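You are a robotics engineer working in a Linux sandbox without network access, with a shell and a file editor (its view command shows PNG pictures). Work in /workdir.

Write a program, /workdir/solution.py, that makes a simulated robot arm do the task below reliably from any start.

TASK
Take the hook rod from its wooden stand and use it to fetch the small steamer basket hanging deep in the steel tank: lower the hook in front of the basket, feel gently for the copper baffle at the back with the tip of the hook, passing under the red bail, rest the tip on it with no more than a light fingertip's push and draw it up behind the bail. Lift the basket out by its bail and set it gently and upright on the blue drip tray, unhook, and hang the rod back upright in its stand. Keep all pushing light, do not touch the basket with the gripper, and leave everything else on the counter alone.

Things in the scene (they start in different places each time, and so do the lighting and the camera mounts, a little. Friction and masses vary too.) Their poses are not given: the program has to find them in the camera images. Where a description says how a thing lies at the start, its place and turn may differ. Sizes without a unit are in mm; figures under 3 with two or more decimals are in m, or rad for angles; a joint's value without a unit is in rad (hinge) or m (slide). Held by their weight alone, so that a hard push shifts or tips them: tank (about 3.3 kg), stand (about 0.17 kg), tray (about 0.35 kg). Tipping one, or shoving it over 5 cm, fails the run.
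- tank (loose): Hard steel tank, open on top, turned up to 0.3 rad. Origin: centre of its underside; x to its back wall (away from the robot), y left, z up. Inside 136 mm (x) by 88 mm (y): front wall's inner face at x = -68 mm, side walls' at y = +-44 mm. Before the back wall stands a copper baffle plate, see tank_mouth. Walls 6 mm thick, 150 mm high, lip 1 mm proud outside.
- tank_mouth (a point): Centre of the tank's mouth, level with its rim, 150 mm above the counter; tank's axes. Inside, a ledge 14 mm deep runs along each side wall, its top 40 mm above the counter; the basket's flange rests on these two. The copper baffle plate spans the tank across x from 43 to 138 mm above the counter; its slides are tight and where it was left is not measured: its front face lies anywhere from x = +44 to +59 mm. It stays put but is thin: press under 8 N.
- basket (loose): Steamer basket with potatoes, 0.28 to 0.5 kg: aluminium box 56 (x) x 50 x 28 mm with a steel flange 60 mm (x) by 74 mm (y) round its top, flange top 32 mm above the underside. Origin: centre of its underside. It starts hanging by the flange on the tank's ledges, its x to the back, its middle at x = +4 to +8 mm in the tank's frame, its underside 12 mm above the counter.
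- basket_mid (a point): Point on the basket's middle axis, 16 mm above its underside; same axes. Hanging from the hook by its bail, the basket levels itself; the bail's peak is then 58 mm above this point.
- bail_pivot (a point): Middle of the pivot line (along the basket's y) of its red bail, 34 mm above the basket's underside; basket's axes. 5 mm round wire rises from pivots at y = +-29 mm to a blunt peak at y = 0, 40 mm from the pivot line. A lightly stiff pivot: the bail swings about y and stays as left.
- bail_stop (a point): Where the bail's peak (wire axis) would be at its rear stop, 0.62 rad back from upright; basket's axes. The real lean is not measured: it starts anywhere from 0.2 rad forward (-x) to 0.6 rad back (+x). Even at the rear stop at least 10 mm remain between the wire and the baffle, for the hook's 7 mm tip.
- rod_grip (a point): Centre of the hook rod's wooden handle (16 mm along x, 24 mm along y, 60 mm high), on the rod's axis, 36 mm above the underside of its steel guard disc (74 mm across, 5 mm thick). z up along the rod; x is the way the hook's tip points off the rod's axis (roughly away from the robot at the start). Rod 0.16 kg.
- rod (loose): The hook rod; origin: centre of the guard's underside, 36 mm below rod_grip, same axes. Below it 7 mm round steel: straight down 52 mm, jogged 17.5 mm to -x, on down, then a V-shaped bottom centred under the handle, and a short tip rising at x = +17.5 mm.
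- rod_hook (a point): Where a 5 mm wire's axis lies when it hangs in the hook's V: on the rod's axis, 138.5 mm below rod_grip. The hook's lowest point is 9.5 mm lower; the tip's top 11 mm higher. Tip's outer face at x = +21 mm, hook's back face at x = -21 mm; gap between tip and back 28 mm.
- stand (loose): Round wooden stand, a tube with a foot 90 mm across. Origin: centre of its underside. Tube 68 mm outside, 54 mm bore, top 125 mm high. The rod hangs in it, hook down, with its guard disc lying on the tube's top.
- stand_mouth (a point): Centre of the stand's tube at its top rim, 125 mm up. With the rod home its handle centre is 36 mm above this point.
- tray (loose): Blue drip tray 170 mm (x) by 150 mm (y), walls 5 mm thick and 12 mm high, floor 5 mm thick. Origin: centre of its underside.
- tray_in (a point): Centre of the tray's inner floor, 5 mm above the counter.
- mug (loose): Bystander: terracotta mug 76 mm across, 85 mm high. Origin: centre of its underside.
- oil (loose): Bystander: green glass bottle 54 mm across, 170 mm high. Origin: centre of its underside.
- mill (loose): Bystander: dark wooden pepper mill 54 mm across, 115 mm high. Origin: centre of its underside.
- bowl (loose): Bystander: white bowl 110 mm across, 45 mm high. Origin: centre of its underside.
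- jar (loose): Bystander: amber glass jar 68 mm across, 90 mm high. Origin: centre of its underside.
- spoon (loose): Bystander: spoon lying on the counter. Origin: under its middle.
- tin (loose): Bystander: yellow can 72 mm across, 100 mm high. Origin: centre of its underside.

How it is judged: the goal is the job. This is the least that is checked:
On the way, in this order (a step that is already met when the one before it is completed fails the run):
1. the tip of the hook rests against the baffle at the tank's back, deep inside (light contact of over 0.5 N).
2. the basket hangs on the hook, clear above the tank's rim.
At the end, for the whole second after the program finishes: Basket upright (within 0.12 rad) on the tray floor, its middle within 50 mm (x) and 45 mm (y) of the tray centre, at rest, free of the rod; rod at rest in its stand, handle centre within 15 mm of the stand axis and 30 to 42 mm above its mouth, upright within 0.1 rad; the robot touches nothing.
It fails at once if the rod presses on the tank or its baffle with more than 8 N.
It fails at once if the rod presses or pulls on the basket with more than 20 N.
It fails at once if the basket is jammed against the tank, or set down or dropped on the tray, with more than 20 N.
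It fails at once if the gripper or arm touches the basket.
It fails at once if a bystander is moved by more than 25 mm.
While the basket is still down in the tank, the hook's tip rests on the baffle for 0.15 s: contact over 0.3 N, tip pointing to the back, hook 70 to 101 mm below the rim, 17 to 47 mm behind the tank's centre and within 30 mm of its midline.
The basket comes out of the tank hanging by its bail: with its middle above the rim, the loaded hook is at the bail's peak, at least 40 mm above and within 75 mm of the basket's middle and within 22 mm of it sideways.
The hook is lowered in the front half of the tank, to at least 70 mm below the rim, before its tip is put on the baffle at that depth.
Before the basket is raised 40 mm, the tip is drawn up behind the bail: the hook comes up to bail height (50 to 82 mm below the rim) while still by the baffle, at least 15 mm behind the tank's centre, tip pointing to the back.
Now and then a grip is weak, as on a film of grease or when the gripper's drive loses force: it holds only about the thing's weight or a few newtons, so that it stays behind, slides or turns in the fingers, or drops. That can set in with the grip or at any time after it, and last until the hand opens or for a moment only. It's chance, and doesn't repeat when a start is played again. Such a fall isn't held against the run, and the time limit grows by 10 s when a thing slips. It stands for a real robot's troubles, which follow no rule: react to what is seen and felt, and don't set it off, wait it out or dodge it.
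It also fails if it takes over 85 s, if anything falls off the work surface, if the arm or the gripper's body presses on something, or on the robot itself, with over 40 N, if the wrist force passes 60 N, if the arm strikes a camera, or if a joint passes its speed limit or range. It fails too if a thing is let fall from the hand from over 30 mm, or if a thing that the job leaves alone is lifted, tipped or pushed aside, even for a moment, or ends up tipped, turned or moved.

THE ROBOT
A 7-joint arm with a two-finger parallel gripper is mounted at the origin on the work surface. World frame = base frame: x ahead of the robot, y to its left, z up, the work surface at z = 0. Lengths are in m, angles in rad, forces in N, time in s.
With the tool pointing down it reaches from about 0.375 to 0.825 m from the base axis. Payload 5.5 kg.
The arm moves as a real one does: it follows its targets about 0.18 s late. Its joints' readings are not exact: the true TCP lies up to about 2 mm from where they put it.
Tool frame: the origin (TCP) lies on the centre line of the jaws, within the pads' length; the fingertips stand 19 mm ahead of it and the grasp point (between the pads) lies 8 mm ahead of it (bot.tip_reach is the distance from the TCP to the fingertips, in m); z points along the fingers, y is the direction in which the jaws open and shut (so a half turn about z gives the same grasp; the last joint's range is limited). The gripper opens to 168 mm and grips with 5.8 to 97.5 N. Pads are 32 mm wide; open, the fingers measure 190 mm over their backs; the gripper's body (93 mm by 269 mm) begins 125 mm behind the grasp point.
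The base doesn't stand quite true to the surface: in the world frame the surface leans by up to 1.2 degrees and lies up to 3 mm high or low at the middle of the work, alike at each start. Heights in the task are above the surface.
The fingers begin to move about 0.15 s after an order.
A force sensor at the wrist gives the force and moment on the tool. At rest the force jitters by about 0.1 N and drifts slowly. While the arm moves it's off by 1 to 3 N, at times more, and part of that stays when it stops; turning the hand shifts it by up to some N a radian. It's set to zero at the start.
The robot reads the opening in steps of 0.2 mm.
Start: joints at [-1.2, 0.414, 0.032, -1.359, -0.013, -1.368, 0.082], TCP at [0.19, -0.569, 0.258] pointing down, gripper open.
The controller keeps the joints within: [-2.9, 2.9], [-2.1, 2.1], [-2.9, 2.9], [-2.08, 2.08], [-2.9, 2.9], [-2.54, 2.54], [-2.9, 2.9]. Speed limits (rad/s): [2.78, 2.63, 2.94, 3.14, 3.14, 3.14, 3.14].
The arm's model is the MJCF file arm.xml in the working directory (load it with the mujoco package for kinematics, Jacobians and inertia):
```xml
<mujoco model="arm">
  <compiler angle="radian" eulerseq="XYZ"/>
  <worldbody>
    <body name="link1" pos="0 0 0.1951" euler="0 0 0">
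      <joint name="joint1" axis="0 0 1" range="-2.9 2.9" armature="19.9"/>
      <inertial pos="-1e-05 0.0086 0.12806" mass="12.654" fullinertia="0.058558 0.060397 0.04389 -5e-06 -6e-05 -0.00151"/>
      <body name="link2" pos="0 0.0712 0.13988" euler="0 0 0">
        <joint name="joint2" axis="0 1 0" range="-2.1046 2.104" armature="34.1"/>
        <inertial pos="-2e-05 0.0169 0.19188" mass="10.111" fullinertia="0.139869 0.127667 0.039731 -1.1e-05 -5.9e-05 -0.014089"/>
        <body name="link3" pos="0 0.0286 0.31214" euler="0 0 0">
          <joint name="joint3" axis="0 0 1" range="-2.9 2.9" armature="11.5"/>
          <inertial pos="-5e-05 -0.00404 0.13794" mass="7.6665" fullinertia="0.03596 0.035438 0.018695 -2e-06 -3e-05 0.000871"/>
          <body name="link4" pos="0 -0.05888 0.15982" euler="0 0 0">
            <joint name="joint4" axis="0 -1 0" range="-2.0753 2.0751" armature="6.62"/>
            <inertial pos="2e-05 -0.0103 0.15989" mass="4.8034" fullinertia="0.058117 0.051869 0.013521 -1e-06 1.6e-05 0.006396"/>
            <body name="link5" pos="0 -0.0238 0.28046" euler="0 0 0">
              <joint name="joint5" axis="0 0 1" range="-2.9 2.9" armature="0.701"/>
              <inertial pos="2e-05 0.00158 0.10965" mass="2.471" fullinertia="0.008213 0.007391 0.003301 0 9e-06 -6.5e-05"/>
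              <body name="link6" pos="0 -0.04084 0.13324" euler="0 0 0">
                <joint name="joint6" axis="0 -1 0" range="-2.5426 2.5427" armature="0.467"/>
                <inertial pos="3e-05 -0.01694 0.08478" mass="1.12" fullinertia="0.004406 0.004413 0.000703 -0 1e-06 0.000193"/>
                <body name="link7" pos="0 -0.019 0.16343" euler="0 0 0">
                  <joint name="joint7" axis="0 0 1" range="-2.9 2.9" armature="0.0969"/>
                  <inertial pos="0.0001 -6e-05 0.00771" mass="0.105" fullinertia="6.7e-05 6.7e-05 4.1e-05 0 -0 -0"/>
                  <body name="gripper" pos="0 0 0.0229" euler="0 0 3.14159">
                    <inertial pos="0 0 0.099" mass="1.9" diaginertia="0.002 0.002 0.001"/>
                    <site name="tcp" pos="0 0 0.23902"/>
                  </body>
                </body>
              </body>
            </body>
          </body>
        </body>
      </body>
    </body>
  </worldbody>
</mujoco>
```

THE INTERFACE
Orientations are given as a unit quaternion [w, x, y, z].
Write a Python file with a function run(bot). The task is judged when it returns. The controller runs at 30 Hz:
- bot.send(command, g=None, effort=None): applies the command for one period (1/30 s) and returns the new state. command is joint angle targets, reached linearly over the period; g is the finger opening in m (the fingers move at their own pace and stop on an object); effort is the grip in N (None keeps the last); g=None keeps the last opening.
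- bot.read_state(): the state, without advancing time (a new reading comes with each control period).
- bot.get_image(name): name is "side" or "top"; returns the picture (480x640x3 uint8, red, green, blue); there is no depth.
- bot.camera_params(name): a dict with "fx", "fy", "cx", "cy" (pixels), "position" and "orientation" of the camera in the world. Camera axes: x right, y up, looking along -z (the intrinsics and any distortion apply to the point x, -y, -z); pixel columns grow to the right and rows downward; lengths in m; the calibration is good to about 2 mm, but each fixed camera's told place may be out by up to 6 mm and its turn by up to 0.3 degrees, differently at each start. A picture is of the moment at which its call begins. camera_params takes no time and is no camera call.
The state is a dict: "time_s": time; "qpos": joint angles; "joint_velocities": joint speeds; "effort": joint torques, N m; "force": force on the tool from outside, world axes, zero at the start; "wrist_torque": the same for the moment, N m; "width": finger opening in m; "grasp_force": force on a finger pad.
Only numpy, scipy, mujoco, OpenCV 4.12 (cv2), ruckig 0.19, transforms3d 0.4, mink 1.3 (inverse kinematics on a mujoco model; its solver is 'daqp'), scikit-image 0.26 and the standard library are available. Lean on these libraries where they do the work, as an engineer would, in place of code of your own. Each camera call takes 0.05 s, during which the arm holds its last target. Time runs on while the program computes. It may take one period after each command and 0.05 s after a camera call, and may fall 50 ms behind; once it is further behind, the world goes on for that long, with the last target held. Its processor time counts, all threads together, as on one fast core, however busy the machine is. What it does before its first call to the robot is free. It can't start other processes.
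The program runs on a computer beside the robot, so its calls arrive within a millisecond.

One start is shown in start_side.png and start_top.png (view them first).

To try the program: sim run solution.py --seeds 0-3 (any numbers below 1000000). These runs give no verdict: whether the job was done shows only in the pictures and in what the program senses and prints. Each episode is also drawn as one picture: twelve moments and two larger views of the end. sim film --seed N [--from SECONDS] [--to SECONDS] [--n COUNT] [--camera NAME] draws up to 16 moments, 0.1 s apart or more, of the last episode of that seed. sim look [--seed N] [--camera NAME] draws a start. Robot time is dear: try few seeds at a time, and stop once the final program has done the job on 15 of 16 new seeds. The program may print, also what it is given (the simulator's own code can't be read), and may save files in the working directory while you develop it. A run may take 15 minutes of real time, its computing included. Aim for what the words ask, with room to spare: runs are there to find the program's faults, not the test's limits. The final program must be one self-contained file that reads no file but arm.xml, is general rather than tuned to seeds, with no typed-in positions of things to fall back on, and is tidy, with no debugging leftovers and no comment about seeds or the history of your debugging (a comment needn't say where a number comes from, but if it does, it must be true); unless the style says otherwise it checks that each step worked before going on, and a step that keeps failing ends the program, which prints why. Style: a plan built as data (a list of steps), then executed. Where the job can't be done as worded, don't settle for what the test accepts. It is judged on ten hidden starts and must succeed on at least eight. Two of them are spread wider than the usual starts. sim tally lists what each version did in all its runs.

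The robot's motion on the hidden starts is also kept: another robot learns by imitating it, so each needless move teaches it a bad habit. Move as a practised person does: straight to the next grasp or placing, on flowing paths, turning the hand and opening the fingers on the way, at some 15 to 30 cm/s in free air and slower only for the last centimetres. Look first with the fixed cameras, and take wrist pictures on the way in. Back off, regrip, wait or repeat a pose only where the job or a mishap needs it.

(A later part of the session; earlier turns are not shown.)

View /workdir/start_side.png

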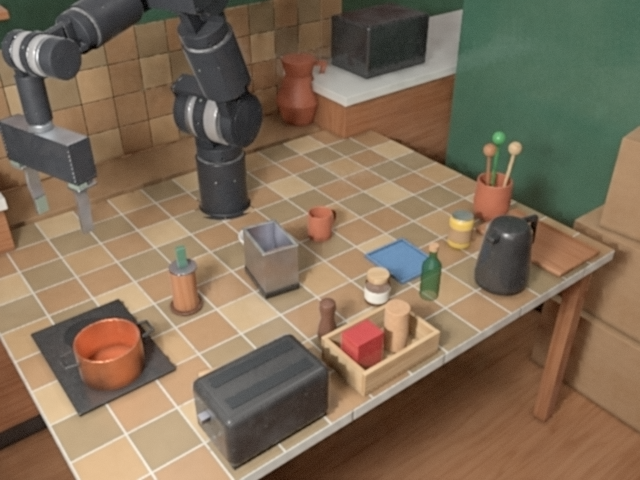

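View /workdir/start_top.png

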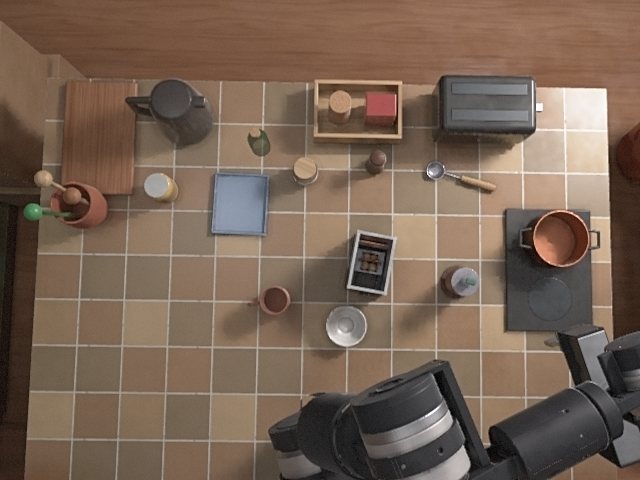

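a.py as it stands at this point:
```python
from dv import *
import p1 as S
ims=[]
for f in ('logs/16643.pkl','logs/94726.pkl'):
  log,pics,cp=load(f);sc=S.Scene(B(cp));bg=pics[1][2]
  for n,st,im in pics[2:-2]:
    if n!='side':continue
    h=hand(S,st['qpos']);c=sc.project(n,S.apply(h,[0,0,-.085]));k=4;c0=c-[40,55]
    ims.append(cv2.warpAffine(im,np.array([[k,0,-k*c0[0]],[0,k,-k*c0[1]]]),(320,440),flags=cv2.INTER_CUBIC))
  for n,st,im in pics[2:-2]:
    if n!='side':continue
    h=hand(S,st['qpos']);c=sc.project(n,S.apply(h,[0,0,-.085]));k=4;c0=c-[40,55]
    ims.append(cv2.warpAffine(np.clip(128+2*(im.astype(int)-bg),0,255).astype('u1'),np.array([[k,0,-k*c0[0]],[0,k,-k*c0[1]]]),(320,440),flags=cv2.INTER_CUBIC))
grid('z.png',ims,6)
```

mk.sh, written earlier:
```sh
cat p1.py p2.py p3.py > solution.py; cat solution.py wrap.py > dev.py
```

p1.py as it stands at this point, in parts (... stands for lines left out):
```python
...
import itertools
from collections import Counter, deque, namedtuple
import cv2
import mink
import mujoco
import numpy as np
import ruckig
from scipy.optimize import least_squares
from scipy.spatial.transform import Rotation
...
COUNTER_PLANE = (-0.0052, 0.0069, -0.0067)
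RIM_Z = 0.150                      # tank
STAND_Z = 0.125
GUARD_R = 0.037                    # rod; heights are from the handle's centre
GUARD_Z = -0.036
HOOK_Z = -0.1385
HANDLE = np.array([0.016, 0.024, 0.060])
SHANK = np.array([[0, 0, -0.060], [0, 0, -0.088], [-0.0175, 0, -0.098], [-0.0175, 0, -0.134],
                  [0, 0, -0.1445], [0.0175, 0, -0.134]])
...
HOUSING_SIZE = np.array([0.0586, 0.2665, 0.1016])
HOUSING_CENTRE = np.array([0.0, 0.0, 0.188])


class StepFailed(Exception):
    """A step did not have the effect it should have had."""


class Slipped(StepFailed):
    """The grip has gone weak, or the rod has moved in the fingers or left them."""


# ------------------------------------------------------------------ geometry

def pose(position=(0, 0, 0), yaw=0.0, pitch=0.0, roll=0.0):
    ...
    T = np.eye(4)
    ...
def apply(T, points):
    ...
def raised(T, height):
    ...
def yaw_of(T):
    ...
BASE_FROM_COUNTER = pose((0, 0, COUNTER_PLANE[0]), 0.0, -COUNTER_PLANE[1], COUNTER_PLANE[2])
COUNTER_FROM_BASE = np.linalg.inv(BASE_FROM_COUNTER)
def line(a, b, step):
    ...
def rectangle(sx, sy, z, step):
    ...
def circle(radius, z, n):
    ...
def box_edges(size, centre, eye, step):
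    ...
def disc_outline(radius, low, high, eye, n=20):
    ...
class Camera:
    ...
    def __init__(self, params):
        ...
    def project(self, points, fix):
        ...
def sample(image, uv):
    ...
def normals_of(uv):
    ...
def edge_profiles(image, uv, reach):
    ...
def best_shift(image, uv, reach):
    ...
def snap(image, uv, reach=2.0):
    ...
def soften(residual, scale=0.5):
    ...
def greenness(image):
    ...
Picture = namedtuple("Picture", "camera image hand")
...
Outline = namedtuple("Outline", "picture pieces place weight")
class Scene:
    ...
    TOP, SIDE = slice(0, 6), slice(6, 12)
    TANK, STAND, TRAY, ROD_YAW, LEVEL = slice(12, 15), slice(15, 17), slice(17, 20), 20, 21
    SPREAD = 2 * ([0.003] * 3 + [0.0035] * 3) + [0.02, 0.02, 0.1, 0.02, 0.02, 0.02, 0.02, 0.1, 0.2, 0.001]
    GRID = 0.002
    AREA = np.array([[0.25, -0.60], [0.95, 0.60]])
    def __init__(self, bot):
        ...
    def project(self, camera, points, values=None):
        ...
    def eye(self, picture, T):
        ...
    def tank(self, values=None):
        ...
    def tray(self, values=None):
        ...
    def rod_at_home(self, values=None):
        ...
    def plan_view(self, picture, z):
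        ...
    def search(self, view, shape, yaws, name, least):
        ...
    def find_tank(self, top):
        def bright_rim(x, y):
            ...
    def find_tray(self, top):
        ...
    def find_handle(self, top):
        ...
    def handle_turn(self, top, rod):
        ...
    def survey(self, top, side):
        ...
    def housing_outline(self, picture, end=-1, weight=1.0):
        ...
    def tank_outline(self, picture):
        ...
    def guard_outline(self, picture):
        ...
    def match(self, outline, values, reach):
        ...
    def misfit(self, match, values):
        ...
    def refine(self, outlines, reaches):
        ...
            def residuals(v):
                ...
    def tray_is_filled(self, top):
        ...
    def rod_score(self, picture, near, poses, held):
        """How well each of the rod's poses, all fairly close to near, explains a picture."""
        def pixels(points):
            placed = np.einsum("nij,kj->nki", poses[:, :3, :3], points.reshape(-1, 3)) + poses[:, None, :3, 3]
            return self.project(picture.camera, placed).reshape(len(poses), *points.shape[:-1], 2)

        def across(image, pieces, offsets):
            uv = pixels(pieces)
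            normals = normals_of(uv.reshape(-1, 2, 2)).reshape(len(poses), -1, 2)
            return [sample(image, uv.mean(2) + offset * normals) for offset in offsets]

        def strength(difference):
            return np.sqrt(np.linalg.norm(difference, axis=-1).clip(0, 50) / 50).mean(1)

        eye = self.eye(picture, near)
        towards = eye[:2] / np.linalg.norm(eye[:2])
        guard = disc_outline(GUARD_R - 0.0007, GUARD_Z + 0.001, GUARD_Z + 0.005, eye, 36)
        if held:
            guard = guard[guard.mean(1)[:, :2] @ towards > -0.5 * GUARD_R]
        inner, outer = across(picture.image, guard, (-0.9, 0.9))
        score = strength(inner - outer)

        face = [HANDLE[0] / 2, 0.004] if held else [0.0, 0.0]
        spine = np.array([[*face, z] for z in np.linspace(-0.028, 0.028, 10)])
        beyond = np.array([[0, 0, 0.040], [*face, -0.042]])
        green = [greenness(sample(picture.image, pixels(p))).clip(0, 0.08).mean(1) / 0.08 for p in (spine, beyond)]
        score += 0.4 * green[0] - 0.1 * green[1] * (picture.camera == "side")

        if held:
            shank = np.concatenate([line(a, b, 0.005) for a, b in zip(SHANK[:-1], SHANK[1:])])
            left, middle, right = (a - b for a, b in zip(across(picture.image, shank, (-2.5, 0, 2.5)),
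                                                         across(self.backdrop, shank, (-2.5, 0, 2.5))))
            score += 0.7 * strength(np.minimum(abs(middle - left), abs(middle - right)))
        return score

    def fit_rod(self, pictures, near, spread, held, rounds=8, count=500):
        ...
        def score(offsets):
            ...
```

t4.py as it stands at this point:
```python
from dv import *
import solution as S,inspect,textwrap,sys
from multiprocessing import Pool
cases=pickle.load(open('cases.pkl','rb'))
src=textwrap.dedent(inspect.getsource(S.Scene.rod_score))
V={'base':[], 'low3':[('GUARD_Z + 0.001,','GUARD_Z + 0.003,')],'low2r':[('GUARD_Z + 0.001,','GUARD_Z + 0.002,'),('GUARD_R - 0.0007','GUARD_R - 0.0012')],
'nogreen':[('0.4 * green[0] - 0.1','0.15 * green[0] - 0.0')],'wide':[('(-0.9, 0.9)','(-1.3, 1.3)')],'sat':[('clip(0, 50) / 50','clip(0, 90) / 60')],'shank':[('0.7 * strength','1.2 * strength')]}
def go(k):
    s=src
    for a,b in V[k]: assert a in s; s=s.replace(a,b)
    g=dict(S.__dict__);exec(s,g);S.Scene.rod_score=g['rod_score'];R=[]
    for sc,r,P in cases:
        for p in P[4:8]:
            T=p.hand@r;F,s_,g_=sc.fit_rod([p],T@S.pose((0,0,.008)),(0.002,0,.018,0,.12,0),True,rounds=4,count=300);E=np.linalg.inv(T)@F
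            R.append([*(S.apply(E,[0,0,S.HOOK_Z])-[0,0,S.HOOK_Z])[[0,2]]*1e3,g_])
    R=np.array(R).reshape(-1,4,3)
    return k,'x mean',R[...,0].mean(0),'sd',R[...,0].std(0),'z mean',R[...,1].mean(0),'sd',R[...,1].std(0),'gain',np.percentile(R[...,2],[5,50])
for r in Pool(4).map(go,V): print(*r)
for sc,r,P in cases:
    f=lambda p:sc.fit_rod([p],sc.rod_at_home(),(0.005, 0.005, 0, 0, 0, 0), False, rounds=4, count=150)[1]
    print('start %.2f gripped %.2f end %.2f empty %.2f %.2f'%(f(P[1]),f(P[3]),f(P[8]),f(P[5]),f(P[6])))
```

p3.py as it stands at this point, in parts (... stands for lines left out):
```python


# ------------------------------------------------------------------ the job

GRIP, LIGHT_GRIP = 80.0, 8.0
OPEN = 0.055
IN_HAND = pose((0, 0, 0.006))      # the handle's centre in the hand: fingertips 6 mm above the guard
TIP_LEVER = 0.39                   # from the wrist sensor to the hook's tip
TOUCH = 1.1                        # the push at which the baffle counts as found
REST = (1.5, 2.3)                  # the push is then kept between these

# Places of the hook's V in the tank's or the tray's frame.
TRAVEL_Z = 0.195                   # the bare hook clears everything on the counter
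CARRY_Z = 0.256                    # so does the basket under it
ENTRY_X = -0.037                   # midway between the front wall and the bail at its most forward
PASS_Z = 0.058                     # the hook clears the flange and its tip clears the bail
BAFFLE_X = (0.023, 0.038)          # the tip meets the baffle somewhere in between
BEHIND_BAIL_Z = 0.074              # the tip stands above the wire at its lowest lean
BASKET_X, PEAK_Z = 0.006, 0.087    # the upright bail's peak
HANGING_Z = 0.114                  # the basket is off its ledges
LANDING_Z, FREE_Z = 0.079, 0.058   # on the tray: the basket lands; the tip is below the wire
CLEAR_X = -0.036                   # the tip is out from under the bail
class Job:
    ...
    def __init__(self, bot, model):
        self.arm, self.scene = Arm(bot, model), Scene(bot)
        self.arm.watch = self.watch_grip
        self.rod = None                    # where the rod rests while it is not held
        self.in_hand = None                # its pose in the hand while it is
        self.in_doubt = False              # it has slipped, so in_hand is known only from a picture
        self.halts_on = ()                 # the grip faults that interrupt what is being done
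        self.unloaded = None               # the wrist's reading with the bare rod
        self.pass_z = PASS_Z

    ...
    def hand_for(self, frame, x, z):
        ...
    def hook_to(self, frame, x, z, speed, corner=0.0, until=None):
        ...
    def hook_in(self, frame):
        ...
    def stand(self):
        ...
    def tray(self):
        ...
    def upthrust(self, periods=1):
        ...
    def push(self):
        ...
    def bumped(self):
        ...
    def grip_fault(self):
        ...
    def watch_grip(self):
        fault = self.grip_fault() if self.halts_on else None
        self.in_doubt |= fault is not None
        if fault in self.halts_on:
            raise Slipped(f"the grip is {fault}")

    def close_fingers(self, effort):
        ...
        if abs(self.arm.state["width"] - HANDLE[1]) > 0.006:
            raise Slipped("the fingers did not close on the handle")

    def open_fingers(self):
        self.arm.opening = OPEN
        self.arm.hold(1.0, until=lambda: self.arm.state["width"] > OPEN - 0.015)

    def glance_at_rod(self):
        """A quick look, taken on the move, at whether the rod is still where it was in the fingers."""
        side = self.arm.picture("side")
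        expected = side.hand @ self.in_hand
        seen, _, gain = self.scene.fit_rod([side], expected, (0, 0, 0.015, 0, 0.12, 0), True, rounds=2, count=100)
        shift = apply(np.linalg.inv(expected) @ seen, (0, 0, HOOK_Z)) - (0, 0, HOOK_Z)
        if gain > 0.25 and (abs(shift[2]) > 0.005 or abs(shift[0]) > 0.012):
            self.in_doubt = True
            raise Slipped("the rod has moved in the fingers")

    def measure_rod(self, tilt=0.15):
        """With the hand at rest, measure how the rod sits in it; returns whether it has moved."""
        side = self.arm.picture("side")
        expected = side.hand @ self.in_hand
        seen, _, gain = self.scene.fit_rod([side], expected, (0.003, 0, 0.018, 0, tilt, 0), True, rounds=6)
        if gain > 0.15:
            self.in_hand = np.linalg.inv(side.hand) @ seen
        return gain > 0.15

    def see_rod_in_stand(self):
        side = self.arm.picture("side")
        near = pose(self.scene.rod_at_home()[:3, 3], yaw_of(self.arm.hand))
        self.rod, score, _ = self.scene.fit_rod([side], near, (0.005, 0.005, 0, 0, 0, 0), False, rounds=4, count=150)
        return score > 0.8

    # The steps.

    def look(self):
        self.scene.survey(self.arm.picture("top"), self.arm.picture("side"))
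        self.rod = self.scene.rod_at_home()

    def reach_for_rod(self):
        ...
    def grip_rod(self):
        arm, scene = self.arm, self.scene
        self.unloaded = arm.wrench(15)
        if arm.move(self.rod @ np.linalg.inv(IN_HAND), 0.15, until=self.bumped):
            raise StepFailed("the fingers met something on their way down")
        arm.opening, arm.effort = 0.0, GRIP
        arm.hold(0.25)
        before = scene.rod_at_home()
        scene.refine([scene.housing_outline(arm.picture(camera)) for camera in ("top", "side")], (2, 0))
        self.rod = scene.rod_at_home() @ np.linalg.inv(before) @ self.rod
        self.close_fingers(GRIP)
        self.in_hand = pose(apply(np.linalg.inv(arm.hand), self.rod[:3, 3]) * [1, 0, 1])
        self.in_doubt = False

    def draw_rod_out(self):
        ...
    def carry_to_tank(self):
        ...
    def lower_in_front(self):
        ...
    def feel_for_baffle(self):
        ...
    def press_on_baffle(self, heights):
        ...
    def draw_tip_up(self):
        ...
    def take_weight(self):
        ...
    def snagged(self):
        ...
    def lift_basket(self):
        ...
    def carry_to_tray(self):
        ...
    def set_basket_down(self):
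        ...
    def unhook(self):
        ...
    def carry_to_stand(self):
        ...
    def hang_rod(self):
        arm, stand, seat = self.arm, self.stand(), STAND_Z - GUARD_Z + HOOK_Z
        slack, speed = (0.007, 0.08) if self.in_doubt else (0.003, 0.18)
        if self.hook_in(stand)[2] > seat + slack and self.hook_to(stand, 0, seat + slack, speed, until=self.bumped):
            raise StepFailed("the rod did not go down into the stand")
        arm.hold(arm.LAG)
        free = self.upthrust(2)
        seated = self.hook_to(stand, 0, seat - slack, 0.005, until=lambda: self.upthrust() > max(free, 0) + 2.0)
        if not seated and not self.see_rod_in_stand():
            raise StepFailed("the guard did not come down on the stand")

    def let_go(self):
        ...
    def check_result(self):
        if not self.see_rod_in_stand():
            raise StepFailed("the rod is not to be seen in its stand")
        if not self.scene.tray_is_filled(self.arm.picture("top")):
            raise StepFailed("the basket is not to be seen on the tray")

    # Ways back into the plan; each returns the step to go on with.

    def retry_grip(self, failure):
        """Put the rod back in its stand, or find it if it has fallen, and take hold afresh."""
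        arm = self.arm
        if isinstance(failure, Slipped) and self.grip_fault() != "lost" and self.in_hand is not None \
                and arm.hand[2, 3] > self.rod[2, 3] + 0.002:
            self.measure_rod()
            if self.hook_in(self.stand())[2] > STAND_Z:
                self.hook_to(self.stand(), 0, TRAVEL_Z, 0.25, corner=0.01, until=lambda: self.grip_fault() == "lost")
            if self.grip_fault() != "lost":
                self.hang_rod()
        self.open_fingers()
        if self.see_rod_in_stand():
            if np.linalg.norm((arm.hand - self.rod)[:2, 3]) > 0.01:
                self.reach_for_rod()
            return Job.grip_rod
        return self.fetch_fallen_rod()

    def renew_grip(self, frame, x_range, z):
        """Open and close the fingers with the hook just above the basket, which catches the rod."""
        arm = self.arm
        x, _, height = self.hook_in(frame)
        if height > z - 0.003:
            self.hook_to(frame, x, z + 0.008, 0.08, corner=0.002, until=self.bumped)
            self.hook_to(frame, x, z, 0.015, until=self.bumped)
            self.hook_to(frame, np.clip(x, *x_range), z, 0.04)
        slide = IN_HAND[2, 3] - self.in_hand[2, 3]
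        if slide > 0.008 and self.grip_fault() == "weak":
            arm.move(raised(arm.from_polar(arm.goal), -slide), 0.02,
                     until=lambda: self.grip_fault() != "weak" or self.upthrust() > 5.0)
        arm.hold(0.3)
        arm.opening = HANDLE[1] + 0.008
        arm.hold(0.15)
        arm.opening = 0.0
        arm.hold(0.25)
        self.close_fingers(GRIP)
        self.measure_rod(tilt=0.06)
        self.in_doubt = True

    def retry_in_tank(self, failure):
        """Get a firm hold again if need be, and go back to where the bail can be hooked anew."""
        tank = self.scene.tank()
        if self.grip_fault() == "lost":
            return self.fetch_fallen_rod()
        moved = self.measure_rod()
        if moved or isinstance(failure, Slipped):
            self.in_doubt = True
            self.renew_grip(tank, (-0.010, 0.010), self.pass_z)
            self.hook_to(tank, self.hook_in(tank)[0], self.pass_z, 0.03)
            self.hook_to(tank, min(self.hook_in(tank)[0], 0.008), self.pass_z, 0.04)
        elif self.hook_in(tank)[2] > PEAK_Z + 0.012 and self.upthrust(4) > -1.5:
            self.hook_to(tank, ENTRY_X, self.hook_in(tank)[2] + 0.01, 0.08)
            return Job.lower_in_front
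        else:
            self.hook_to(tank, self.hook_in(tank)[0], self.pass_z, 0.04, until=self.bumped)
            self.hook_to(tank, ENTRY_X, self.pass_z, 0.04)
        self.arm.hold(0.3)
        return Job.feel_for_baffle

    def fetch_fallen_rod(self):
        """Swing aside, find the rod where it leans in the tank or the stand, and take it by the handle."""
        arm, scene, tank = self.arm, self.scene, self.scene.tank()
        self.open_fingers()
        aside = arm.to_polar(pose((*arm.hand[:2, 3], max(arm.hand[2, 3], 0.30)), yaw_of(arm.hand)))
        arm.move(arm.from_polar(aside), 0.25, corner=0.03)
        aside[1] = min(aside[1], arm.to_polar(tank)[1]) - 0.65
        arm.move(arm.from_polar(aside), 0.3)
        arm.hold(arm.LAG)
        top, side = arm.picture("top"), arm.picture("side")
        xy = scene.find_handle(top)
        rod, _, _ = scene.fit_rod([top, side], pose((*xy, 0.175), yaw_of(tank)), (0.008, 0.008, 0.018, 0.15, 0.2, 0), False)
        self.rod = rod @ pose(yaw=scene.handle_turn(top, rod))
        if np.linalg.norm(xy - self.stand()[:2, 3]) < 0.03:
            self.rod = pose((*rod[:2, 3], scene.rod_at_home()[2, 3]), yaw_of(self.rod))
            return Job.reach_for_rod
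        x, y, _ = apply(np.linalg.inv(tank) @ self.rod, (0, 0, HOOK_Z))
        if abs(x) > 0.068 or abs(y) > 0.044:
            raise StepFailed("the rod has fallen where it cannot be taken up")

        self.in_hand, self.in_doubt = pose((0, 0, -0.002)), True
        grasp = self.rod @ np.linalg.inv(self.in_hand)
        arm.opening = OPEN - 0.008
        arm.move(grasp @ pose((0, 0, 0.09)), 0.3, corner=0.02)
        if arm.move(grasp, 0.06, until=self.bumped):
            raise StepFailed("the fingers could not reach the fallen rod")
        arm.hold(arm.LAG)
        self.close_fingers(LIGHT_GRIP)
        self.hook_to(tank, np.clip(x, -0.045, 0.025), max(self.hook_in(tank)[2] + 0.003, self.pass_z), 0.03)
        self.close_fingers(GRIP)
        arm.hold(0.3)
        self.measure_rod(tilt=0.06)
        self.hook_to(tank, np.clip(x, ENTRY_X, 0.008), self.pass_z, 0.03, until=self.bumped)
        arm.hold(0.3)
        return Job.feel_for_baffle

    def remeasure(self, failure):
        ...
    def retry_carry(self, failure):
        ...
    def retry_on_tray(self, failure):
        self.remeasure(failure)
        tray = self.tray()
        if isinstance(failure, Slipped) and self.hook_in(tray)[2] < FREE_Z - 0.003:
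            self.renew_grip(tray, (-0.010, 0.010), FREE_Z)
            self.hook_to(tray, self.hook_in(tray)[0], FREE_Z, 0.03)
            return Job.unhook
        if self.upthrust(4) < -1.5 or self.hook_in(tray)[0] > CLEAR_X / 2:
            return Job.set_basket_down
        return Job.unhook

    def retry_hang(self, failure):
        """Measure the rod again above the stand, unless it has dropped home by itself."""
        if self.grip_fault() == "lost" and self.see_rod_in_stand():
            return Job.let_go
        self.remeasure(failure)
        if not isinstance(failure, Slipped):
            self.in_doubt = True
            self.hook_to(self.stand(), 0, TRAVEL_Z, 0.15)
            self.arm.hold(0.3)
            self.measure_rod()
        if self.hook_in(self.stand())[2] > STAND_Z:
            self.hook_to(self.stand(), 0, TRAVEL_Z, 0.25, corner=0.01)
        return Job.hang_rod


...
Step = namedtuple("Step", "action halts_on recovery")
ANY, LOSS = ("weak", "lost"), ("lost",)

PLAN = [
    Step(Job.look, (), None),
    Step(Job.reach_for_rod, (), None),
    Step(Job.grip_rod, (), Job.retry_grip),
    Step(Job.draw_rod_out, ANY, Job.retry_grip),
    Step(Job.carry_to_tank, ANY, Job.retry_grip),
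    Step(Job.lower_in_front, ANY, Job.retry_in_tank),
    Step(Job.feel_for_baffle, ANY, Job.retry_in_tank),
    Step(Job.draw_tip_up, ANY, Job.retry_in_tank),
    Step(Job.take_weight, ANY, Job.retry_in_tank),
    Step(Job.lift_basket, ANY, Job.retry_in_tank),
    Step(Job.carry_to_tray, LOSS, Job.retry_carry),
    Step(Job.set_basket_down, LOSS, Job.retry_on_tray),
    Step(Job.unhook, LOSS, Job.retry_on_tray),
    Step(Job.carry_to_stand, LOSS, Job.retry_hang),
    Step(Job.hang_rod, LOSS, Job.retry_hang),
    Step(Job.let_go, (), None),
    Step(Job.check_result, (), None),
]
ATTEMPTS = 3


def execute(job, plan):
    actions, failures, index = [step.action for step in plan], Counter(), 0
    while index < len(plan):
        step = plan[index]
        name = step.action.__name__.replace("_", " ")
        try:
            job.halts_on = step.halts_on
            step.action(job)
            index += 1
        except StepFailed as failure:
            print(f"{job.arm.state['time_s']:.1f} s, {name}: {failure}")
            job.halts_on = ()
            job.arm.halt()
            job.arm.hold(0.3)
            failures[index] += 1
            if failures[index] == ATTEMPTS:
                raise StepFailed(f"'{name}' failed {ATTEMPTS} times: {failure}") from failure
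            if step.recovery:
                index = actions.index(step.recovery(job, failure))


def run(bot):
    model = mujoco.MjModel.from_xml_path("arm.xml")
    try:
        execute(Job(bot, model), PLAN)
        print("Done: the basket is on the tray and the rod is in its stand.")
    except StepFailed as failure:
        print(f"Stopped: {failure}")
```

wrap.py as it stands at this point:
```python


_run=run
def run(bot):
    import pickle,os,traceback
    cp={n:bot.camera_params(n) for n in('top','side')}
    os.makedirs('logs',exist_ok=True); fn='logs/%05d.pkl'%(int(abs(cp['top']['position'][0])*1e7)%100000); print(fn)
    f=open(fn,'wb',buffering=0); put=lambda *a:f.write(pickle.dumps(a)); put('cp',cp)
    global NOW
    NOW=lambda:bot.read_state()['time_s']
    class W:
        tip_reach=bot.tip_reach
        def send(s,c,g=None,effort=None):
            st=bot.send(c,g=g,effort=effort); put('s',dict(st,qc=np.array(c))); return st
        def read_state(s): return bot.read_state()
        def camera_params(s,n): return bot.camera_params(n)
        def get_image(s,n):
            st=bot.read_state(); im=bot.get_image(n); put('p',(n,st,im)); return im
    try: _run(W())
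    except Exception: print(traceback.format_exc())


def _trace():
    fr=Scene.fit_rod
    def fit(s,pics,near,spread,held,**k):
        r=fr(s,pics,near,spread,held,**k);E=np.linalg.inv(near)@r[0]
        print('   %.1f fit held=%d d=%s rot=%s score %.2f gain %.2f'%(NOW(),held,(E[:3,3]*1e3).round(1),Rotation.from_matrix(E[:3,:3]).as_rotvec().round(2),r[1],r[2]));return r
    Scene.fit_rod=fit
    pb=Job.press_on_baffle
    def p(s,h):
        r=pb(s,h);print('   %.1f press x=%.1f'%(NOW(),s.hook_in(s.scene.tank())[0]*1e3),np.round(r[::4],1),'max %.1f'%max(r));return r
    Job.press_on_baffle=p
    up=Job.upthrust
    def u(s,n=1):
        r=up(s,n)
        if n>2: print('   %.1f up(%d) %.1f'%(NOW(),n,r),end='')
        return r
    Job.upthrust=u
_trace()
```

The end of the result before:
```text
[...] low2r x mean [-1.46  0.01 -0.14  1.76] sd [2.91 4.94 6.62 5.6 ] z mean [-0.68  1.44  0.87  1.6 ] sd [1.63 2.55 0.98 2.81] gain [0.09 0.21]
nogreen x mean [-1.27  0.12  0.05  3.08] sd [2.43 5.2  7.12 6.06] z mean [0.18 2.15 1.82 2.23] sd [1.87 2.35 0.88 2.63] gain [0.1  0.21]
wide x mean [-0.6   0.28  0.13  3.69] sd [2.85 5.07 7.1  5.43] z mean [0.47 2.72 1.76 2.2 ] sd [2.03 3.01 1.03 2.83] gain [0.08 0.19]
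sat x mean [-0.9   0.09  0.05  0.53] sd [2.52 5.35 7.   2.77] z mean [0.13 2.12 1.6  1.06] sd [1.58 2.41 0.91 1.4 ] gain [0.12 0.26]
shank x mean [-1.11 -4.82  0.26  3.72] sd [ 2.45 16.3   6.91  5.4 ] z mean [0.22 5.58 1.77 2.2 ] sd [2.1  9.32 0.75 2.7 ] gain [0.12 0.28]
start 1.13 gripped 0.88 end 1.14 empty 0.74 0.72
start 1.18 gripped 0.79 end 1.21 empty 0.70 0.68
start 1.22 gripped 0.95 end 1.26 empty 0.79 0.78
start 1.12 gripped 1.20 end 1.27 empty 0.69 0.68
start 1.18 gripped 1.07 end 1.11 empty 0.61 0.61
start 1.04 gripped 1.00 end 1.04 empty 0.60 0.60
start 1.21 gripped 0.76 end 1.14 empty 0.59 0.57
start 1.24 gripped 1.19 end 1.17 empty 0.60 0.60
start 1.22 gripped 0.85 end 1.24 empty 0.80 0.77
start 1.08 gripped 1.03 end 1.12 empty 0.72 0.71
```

```bash
cd /workdir; python - <<'E'
s=open('p1.py').read()
s=s.replace("GUARD_Z + 0.001,","GUARD_Z + 0.002,").replace("clip(0, 50) / 50","clip(0, 90) / 60")
s=s.replace('''        if held:
            shank = np.concatenate([line(a, b, 0.005) for a, b in zip(SHANK[:-1], SHANK[1:])])
''','''        shank = np.concatenate([line(a, b, 0.005) for a, b in zip(SHANK[:-1], SHANK[1:])])
        if held and apply(near, SHANK[-1])[2] > RIM_Z:
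''')
open('p1.py','w').write(s)
s=open('p3.py').read()
a=s.index("    def glance_at_rod");b=s.index("    # The steps.")
s=s[:a]+'''    def glance_at_rod(self):
        """A quick look, taken on the move, at whether the rod is still where it was in the fingers."""
        side = self.arm.picture("side")
        expected = side.hand @ self.in_hand
        seen, _, gain = self.scene.fit_rod([side], expected, (0, 0, 0.015, 0, 0.12, 0), True, rounds=2, count=100)
        shift = apply(np.linalg.inv(expected) @ seen, (0, 0, HOOK_Z)) - (0, 0, HOOK_Z)
        moved = gain > 0.25 and (shift[2] < -0.005 or abs(shift[0]) > 0.015)
        if moved or self.unmeasured_slip:
            self.arm.hold(0.5)
            raise Slipped("the rod has slipped in the fingers")

    def measure_rod(self):
        """With the hand at rest, measure how far the rod has slid, and tilted if that clearly fits better."""
        side = self.arm.picture("side")
        expected = side.hand @ self.in_hand
        slid, slid_score, _ = self.scene.fit_rod([side], expected, (0, 0, 0.02, 0, 0, 0), True, rounds=3, count=100)
        tilted, score, _ = self.scene.fit_rod([side], expected, (0.004, 0, 0.018, 0, 0.15, 0), True, rounds=6)
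        self.in_hand = np.linalg.inv(side.hand) @ (tilted if score > slid_score + 0.12 else slid)
        self.in_doubt, self.unmeasured_slip = True, False

    def see_rod_in_stand(self):
        side = self.arm.picture("side")
        near = pose(self.scene.rod_at_home()[:3, 3], yaw_of(self.arm.hand))
        self.rod, score, _ = self.scene.fit_rod([side], near, (0.005, 0.005, 0, 0, 0, 0), False, rounds=4, count=150)
        return score > 0.9

'''+s[b:]
s=s.replace("        self.in_doubt = False              # it has slipped, so in_hand is known only from a picture\n","        self.unmeasured_slip = False       # the grip has been weak since in_hand was last set\n        self.in_doubt = False              # in_hand comes from a picture, so it is less exact\n")
s=s.replace("        self.in_doubt |= fault is not None\n","        self.unmeasured_slip |= fault is not None\n")
s=s.replace("        self.in_doubt = False\n\n    def draw_rod_out","        self.in_doubt = self.unmeasured_slip = False\n\n    def draw_rod_out")
s=s.replace("Step(Job.carry_to_tank, ANY,","Step(Job.carry_to_tank, LOSS,")
s=s.replace('''        if not seated and not self.see_rod_in_stand():
''','''        if not (seated or self.grip_fault() or self.see_rod_in_stand()):
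''')
s=s.replace('''        slack, speed = (0.007, 0.08) if self.in_doubt else (0.003, 0.18)
''','''        slack, speed = (0.006, 0.12) if self.in_doubt else (0.003, 0.18)
''')
a=s.index("    def retry_grip");b=s.index("    def renew_grip")
s=s[:a]+'''    def retry_grip(self, failure):
        """Put the rod back in its stand, or find it if it has fallen, and take hold afresh."""
        arm, stand = self.arm, self.stand()
        if not isinstance(failure, Slipped):
            arm.move(raised(arm.hand, 0.05), 0.15)
        elif self.grip_fault() != "lost" and arm.hand[2, 3] > self.rod[2, 3] - IN_HAND[2, 3] + 0.008:
            self.measure_rod()
            if self.hook_in(stand)[2] > STAND_Z:
                self.hook_to(stand, 0, TRAVEL_Z, 0.25, corner=0.01)
            if self.grip_fault() != "lost":
                self.hang_rod()
        in_fingers = isinstance(failure, Slipped) and self.grip_fault() != "lost"
        self.open_fingers()
        if not (self.see_rod_in_stand() or in_fingers):
            return self.fetch_fallen_rod()
        return Job.reach_for_rod if np.linalg.norm((arm.hand - self.rod)[:2, 3]) > 0.012 else Job.grip_rod

'''+s[b:]
s=s.replace('''        self.measure_rod(tilt=0.06)
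        self.in_doubt = True
''','''        self.measure_rod()
''').replace("self.measure_rod(tilt=0.06)","self.measure_rod()")
a=s.index("    def retry_in_tank");b=s.index("    def fetch_fallen_rod")
s=s[:a]+'''    def retry_in_tank(self, failure):
        """Get a firm hold again if need be, and go back to where the bail can be hooked anew."""
        tank = self.scene.tank()
        if self.grip_fault() == "lost":
            return self.fetch_fallen_rod()
        before, felt = self.hook_in(tank), self.unmeasured_slip
        self.measure_rod()
        x, _, z = self.hook_in(tank)
        loaded = self.upthrust(6) < -1.5
        slipped = isinstance(failure, Slipped) or np.linalg.norm(self.hook_in(tank) - before) > 0.006
        if felt and not self.grip_fault() and self.in_hand[2, 3] > LEAST_HOLD:
            if loaded and z > PEAK_Z:
                return Job.lift_basket
            if x < ENTRY_X + 0.01:
                return Job.lower_in_front
        elif slipped:
            self.renew_grip(tank, self.pass_z)
        elif z > PEAK_Z + 0.012 and not loaded:
            self.hook_to(tank, ENTRY_X, z + 0.01, 0.08)
            return Job.lower_in_front
        x = self.hook_in(tank)[0]
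        self.hook_to(tank, x, self.pass_z, 0.04, until=self.bumped)
        self.hook_to(tank, min(x, 0.008) if slipped else ENTRY_X, self.pass_z, 0.04)
        self.arm.hold(0.3)
        return Job.feel_for_baffle

'''+s[b:]
s=s.replace("def renew_grip(self, frame, x_range, z)","def renew_grip(self, frame, z)").replace("np.clip(x, *x_range)","np.clip(x, -0.01, 0.01)").replace("self.renew_grip(tray, (-0.010, 0.010), FREE_Z)","self.renew_grip(tray, FREE_Z)")
s=s.replace("TIP_LEVER =","LEAST_HOLD = -0.025                # with the handle's centre lower than this, the pads hold too little of it\nTIP_LEVER =")
s=s.replace('''            self.in_doubt = True
            self.hook_to(self.stand(), 0, TRAVEL_Z, 0.15)''','''            self.hook_to(self.stand(), 0, TRAVEL_Z, 0.15)''')
s=s.replace("self.in_hand, self.in_doubt = pose((0, 0, -0.002)), True","self.in_hand = pose((0, 0, -0.002))")
s=s.replace("Step(Job.set_basket_down, LOSS,","Step(Job.set_basket_down, ANY,").replace("Step(Job.unhook, LOSS,","Step(Job.unhook, ANY,").replace("Step(Job.hang_rod, LOSS,","Step(Job.hang_rod, ANY,")
open('p3.py','w').write(s)
E
sed -n '/def watch_grip/,/def close_f/p;/def remeasure/,/^# A step/p' p3.py
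```

```text
    def watch_grip(self):
        fault = self.grip_fault() if self.halts_on else None
        self.unmeasured_slip |= fault is not None
        if fault in self.halts_on:
            raise Slipped(f"the grip is {fault}")

    def close_fingers(self, effort):
    def remeasure(self, failure):
        if self.grip_fault() == "lost":
            raise StepFailed("the rod has fallen where it cannot be taken up")
        self.measure_rod()

    def retry_carry(self, failure):
        if not isinstance(failure, Slipped):
            raise failure
        self.remeasure(failure)
        self.hook_to(self.tray(), 0, CARRY_Z, 0.2, corner=0.02)
        return Job.set_basket_down

    def retry_on_tray(self, failure):
        self.remeasure(failure)
        tray = self.tray()
        if isinstance(failure, Slipped) and self.hook_in(tray)[2] < FREE_Z - 0.003:
            self.renew_grip(tray, FREE_Z)
            self.hook_to(tray, self.hook_in(tray)[0], FREE_Z, 0.03)
            return Job.unhook
        if self.upthrust(4) < -1.5 or self.hook_in(tray)[0] > CLEAR_X / 2:
            return Job.set_basket_down
        return Job.unhook

    def retry_hang(self, failure):
        """Measure the rod again above the stand, unless it has dropped home by itself."""
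        if self.grip_fault() == "lost" and self.see_rod_in_stand():
            return Job.let_go
        self.remeasure(failure)
        if not isinstance(failure, Slipped):
            self.hook_to(self.stand(), 0, TRAVEL_Z, 0.15)
            self.arm.hold(0.3)
            self.measure_rod()
        if self.hook_in(self.stand())[2] > STAND_Z:
            self.hook_to(self.stand(), 0, TRAVEL_Z, 0.25, corner=0.01)
        return Job.hang_rod


# A step's action, the grip faults that interrupt it, and its way back into the plan (None: just repeat it).
```

```bash
cd /workdir; python - <<'E'
s=open('p1.py').read()
s=s.replace('''class Slipped(StepFailed):''','''class Abandoned(Exception):
    """The job cannot be finished."""


class Slipped(StepFailed):''')
open('p1.py','w').write(s)
s=open('p3.py').read()
s=s.replace('''        fault = self.grip_fault() if self.halts_on else None
        self.unmeasured_slip |= fault is not None
        if fault in self.halts_on:
            raise Slipped(f"the grip is {fault}")
''','''        fault = self.grip_fault()
        self.known_weak &= fault == "weak"
        if fault and self.halts_on and not self.known_weak:
            self.unmeasured_slip = True
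            if fault in self.halts_on:
                raise Slipped(f"the grip is {fault}")
''')
s=s.replace("        self.halts_on = ()  ","        self.known_weak = False            # the grip is weak but holds, and there is no place to renew it\n        self.halts_on = ()  ")
s=s.replace("LEAST_HOLD = -0.025","LEAST_HOLD = -0.030")
s=s.replace('''            self.renew_grip(tank, self.pass_z)
''','''            self.renew_grip(tank, self.pass_z)
            if self.in_hand[2, 3] < LEAST_HOLD:
                return self.fetch_fallen_rod()
''')
s=s.replace('''            raise StepFailed("the rod has fallen where it cannot be taken up")''','''            raise Abandoned("the rod has fallen where it cannot be taken up")''')
a=s.index("    def remeasure");b=s.index("# A step's action")
s=s[:a]+'''    def carry_on(self):
        """Accept the grip as it is, provided that the rod is still in it."""
        if self.grip_fault() == "lost":
            raise Abandoned("the rod has fallen where it cannot be taken up")
        self.measure_rod()
        self.known_weak = self.grip_fault() == "weak"

    def retry_carry(self, failure):
        self.carry_on()
        if self.upthrust(6) > -1.2:
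            raise Abandoned("the basket has fallen off the hook")
        self.hook_to(self.tray(), 0, CARRY_Z, 0.2, corner=0.02)
        return Job.set_basket_down

    def retry_on_tray(self, failure):
        self.carry_on()
        tray = self.tray()
        loaded = self.upthrust(6) < -1.5
        if self.known_weak and self.hook_in(tray)[2] < LANDING_Z + 0.01:
            self.renew_grip(tray, FREE_Z - 0.005)
            self.hook_to(tray, self.hook_in(tray)[0], FREE_Z, 0.03)
        elif loaded or self.hook_in(tray)[0] > CLEAR_X / 2:
            return Job.set_basket_down
        elif self.hook_in(tray)[2] > LANDING_Z:
            self.hook_to(tray, CLEAR_X, TRAVEL_Z, 0.2, corner=0.02)
            return Job.carry_to_stand
        return Job.unhook

    def retry_hang(self, failure):
        """Measure the rod again and go on, unless it has dropped home by itself."""
        stand = self.stand()
        if self.grip_fault() == "lost" and self.see_rod_in_stand():
            return Job.let_go
        if not isinstance(failure, Slipped):
            self.hook_to(stand, 0, TRAVEL_Z, 0.15)
            self.arm.hold(0.3)
        self.carry_on()
        if self.hook_in(stand)[2] > STAND_Z:
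            self.hook_to(stand, 0, max(self.hook_in(stand)[2], STAND_Z + 0.03), 0.2, corner=0.002)
        return Job.hang_rod


'''+s[b:]
a=s.index("def execute")
s=s[:a]+'''def execute(job, plan):
    """Run the steps in order; after a failure, the step's recovery says where to go on."""
    actions, failures = [step.action for step in plan], Counter()
    index, failure = 0, None
    while index < len(plan):
        step = plan[index]
        try:
            if failure and step.recovery:
                index = actions.index(step.recovery(job, failure))
            else:
                job.halts_on = step.halts_on
                step.action(job)
                index += 1
            failure = None
        except StepFailed as error:
            failure, name = error, step.action.__name__.replace("_", " ")
            print(f"{job.arm.state['time_s']:.1f} s, {name}: {failure}")
            job.halts_on = ()
            job.arm.halt()
            job.arm.hold(0.3)
            failures[index] += 1
            if failures[index] == ATTEMPTS:
                raise Abandoned(f"'{name}' failed {ATTEMPTS} times") from error


def run(bot):
    model = mujoco.MjModel.from_xml_path("arm.xml")
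    try:
        execute(Job(bot, model), PLAN)
        print("Done: the basket is on the tray and the rod is in its stand.")
    except Abandoned as reason:
        print(f"Stopped: {reason}")
'''
open('p3.py','w').write(s)

s=open('wrap.py').read()
s=s.replace("            st=bot.send(c,g=g,effort=effort); put(","""            fake=False
            if INJ and 't0' in ST:
                t=NOW()-ST['t0']-INJ[1]
                if g is not None and g>.026 and t>0: ST.setdefault('end',t)
                end=min(ST.get('end',99),INJ[2])
                if 0<=t<end: g=INJ[3]
                fake=.15<=t<end+.15
            st=bot.send(c,g=g,effort=effort)
            if fake:
                st['grasp_force']=11.
                if INJ[3]>0 and INJ[4] and t>INJ[4]: st['width']=0.
            put(""")
s+='''
ST={};INJ=None
def _mark():
    import functools
    for i,st in enumerate(PLAN):
        def mk(f):
            @functools.wraps(f)
            def w(j):
                if INJ and f.__name__==INJ[0]: ST.setdefault('t0',NOW())
                if INJ and 't0' in ST: print('  >%.1f %s'%(NOW(),f.__name__))
                return f(j)
            return w
        w=mk(st.action);setattr(Job,st.action.__name__,w);PLAN[i]=st._replace(action=w)
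_mark()
'''
open('wrap.py','w').write(s)
E
cat > inj.sh <<'E'
# seed, (step, delay, duration, forced opening, report-lost-after)
(cat dev.py; echo "INJ=$2") > inj_$1.py; sim run inj_$1.py --seeds $1 > inj_$1.txt 2>&1
E
sh mk.sh
sh inj.sh 1 "('feel_for_baffle',1.5,99,.0243,0)"; sh inj.sh 2 "('take_weight',1.0,99,.0243,0)"; sh inj.sh 3 "('lift_basket',0.15,99,.028,.35)"; cat inj_[123].txt
```

```text
seed 1: ran (35.41 s, 0.33 s of it while the program computed)
  peaks (forces smoothed over 0.04 s; joint_speed as a share of its limit): {'wrist_N': 7.35, 'joint_speed': 0.18}
  printed:
    logs/16643.pkl
    3.9 s, draw rod out: the grip is weak
       4.5 fit held=0 d=[0.2 0.8 0. ] rot=[ 0.  0. -0.] score 1.04 gain 0.01
       6.5 fit held=1 d=[ 0.  -0.  -0.1] rot=[-0.   -0.02 -0.  ] score 1.69 gain 0.06
      >8.2 feel_for_baffle
    9.8 s, feel for baffle: the grip is weak
       10.2 fit held=1 d=[  0.    0.  -30.9] rot=[-0. -0. -0.] score 1.18 gain 0.54
       10.3 fit held=1 d=[  1.    0.  -31.4] rot=[-0.    0.09 -0.  ] score 1.20 gain 0.57
       10.3 up(6) 1.5   12.7 fit held=1 d=[ 0.  -0.  29.2] rot=[ 0.  0. -0.] score 1.23 gain 0.79
       12.8 fit held=1 d=[ 1.7 -0.  28.7] rot=[-0.    0.05 -0.  ] score 1.25 gain 0.81
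      >14.5 feel_for_baffle
       20.2 press x=45.2 [1.7 2.1 2.1] max 2.1
      >20.2 draw_tip_up
       21.7 press x=45.6 [2.1 1.4 0.3 0.4 0.7 0.8 1.4 2.1 2.4 2.7 2.8 2.9] max 2.9
      >21.7 take_weight
       23.3 fit held=1 d=[-0.   0.  -7.1] rot=[-0.   -0.07 -0.  ] score 0.93 gain 0.07
       23.3 up(4) -4.7  >23.3 lift_basket
      >24.3 carry_to_tray
       25.5 up(45) -4.4   25.6 fit held=1 d=[ 0. -0.  1.] rot=[ 0.    0.04 -0.  ] score 1.29 gain 0.04
      >25.6 set_basket_down
       27.6 up(4) -0.1  >27.6 unhook
       28.9 up(24) -0.4  >28.9 carry_to_stand
       30.5 fit held=1 d=[-0.  -0.  -1.7] rot=[ 0.    0.06 -0.  ] score 1.57 gain 0.15
      >30.5 hang_rod
      >32.9 let_go
      >34.0 check_result
       34.1 fit held=0 d=[-1.   0.5  0. ] rot=[ 0.  0. -0.] score 1.23 gain 0.01
    Done: the basket is on the tray and the rod is in its stand.
seed 1 drawn, picture: /workdir/pics/film_33_1.png
1 run
seed 2: ran (24.77 s, 0.24 s of it while the program computed)
  peaks (forces smoothed over 0.04 s; joint_speed as a share of its limit): {'wrist_N': 8.81, 'joint_speed': 0.22}
  printed:
    logs/94726.pkl
       5.5 fit held=1 d=[0.  0.  2.1] rot=[-0.    0.02 -0.  ] score 1.77 gain 0.12
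       11.3 press x=31.6 [1.5 1.8 1.8] max 1.8
       12.8 press x=31.8 [ 1.8  1.8  1.8  1.9  2.7  1.4 -0.1  0.   0.4  1.3  1.8  2.3] max 2.7
      >12.8 take_weight
    13.9 s, take weight: the grip is weak
       14.3 fit held=1 d=[ -0.    0.  -66.7] rot=[0. 0. 0.] score 0.84 gain 0.40
       14.4 fit held=1 d=[  1.6  -0.  -71.5] rot=[ 0.   -0.02  0.  ] score 1.02 gain 0.58
       14.4 up(6) 1.719.8 s, take weight: the fingers did not close on the handle
    23.1 s, take weight: no upright rod is to be seen
    Stopped: 'take weight' failed 3 times
seed 2 drawn, picture: /workdir/pics/film_34_2.png
1 run
seed 3: ran (18.16 s, 0.36 s of it while the program computed)
  peaks (forces smoothed over 0.04 s; joint_speed as a share of its limit): {'wrist_N': 5.76, 'joint_speed': 0.19}
  printed:
    logs/81132.pkl
       5.8 fit held=1 d=[ 0.  -0.  -3.1] rot=[-0.    0.03  0.  ] score 1.64 gain 0.08
       10.6 press x=25.4 [1.5 1.9 1.9] max 1.9
       12.1 press x=25.7 [ 1.9  1.9  1.9  1.7  2.1  1.2 -0.   0.   0.8  1.4  2.   2.4] max 2.4
       13.3 fit held=1 d=[-0.  -0.   0.1] rot=[ 0.    0.05 -0.  ] score 0.91 gain 0.03
       13.3 up(4) -4.0  >13.3 lift_basket
    13.7 s, lift basket: the grip is weak
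       16.9 fit held=0 d=[  6.1   5.5 -22.7] rot=[0.46 0.31 0.  ] score 2.24 gain 0.52
    Stopped: the rod has fallen where it cannot be taken up
seed 3 drawn, picture: /workdir/pics/film_35_3.png
1 run
```

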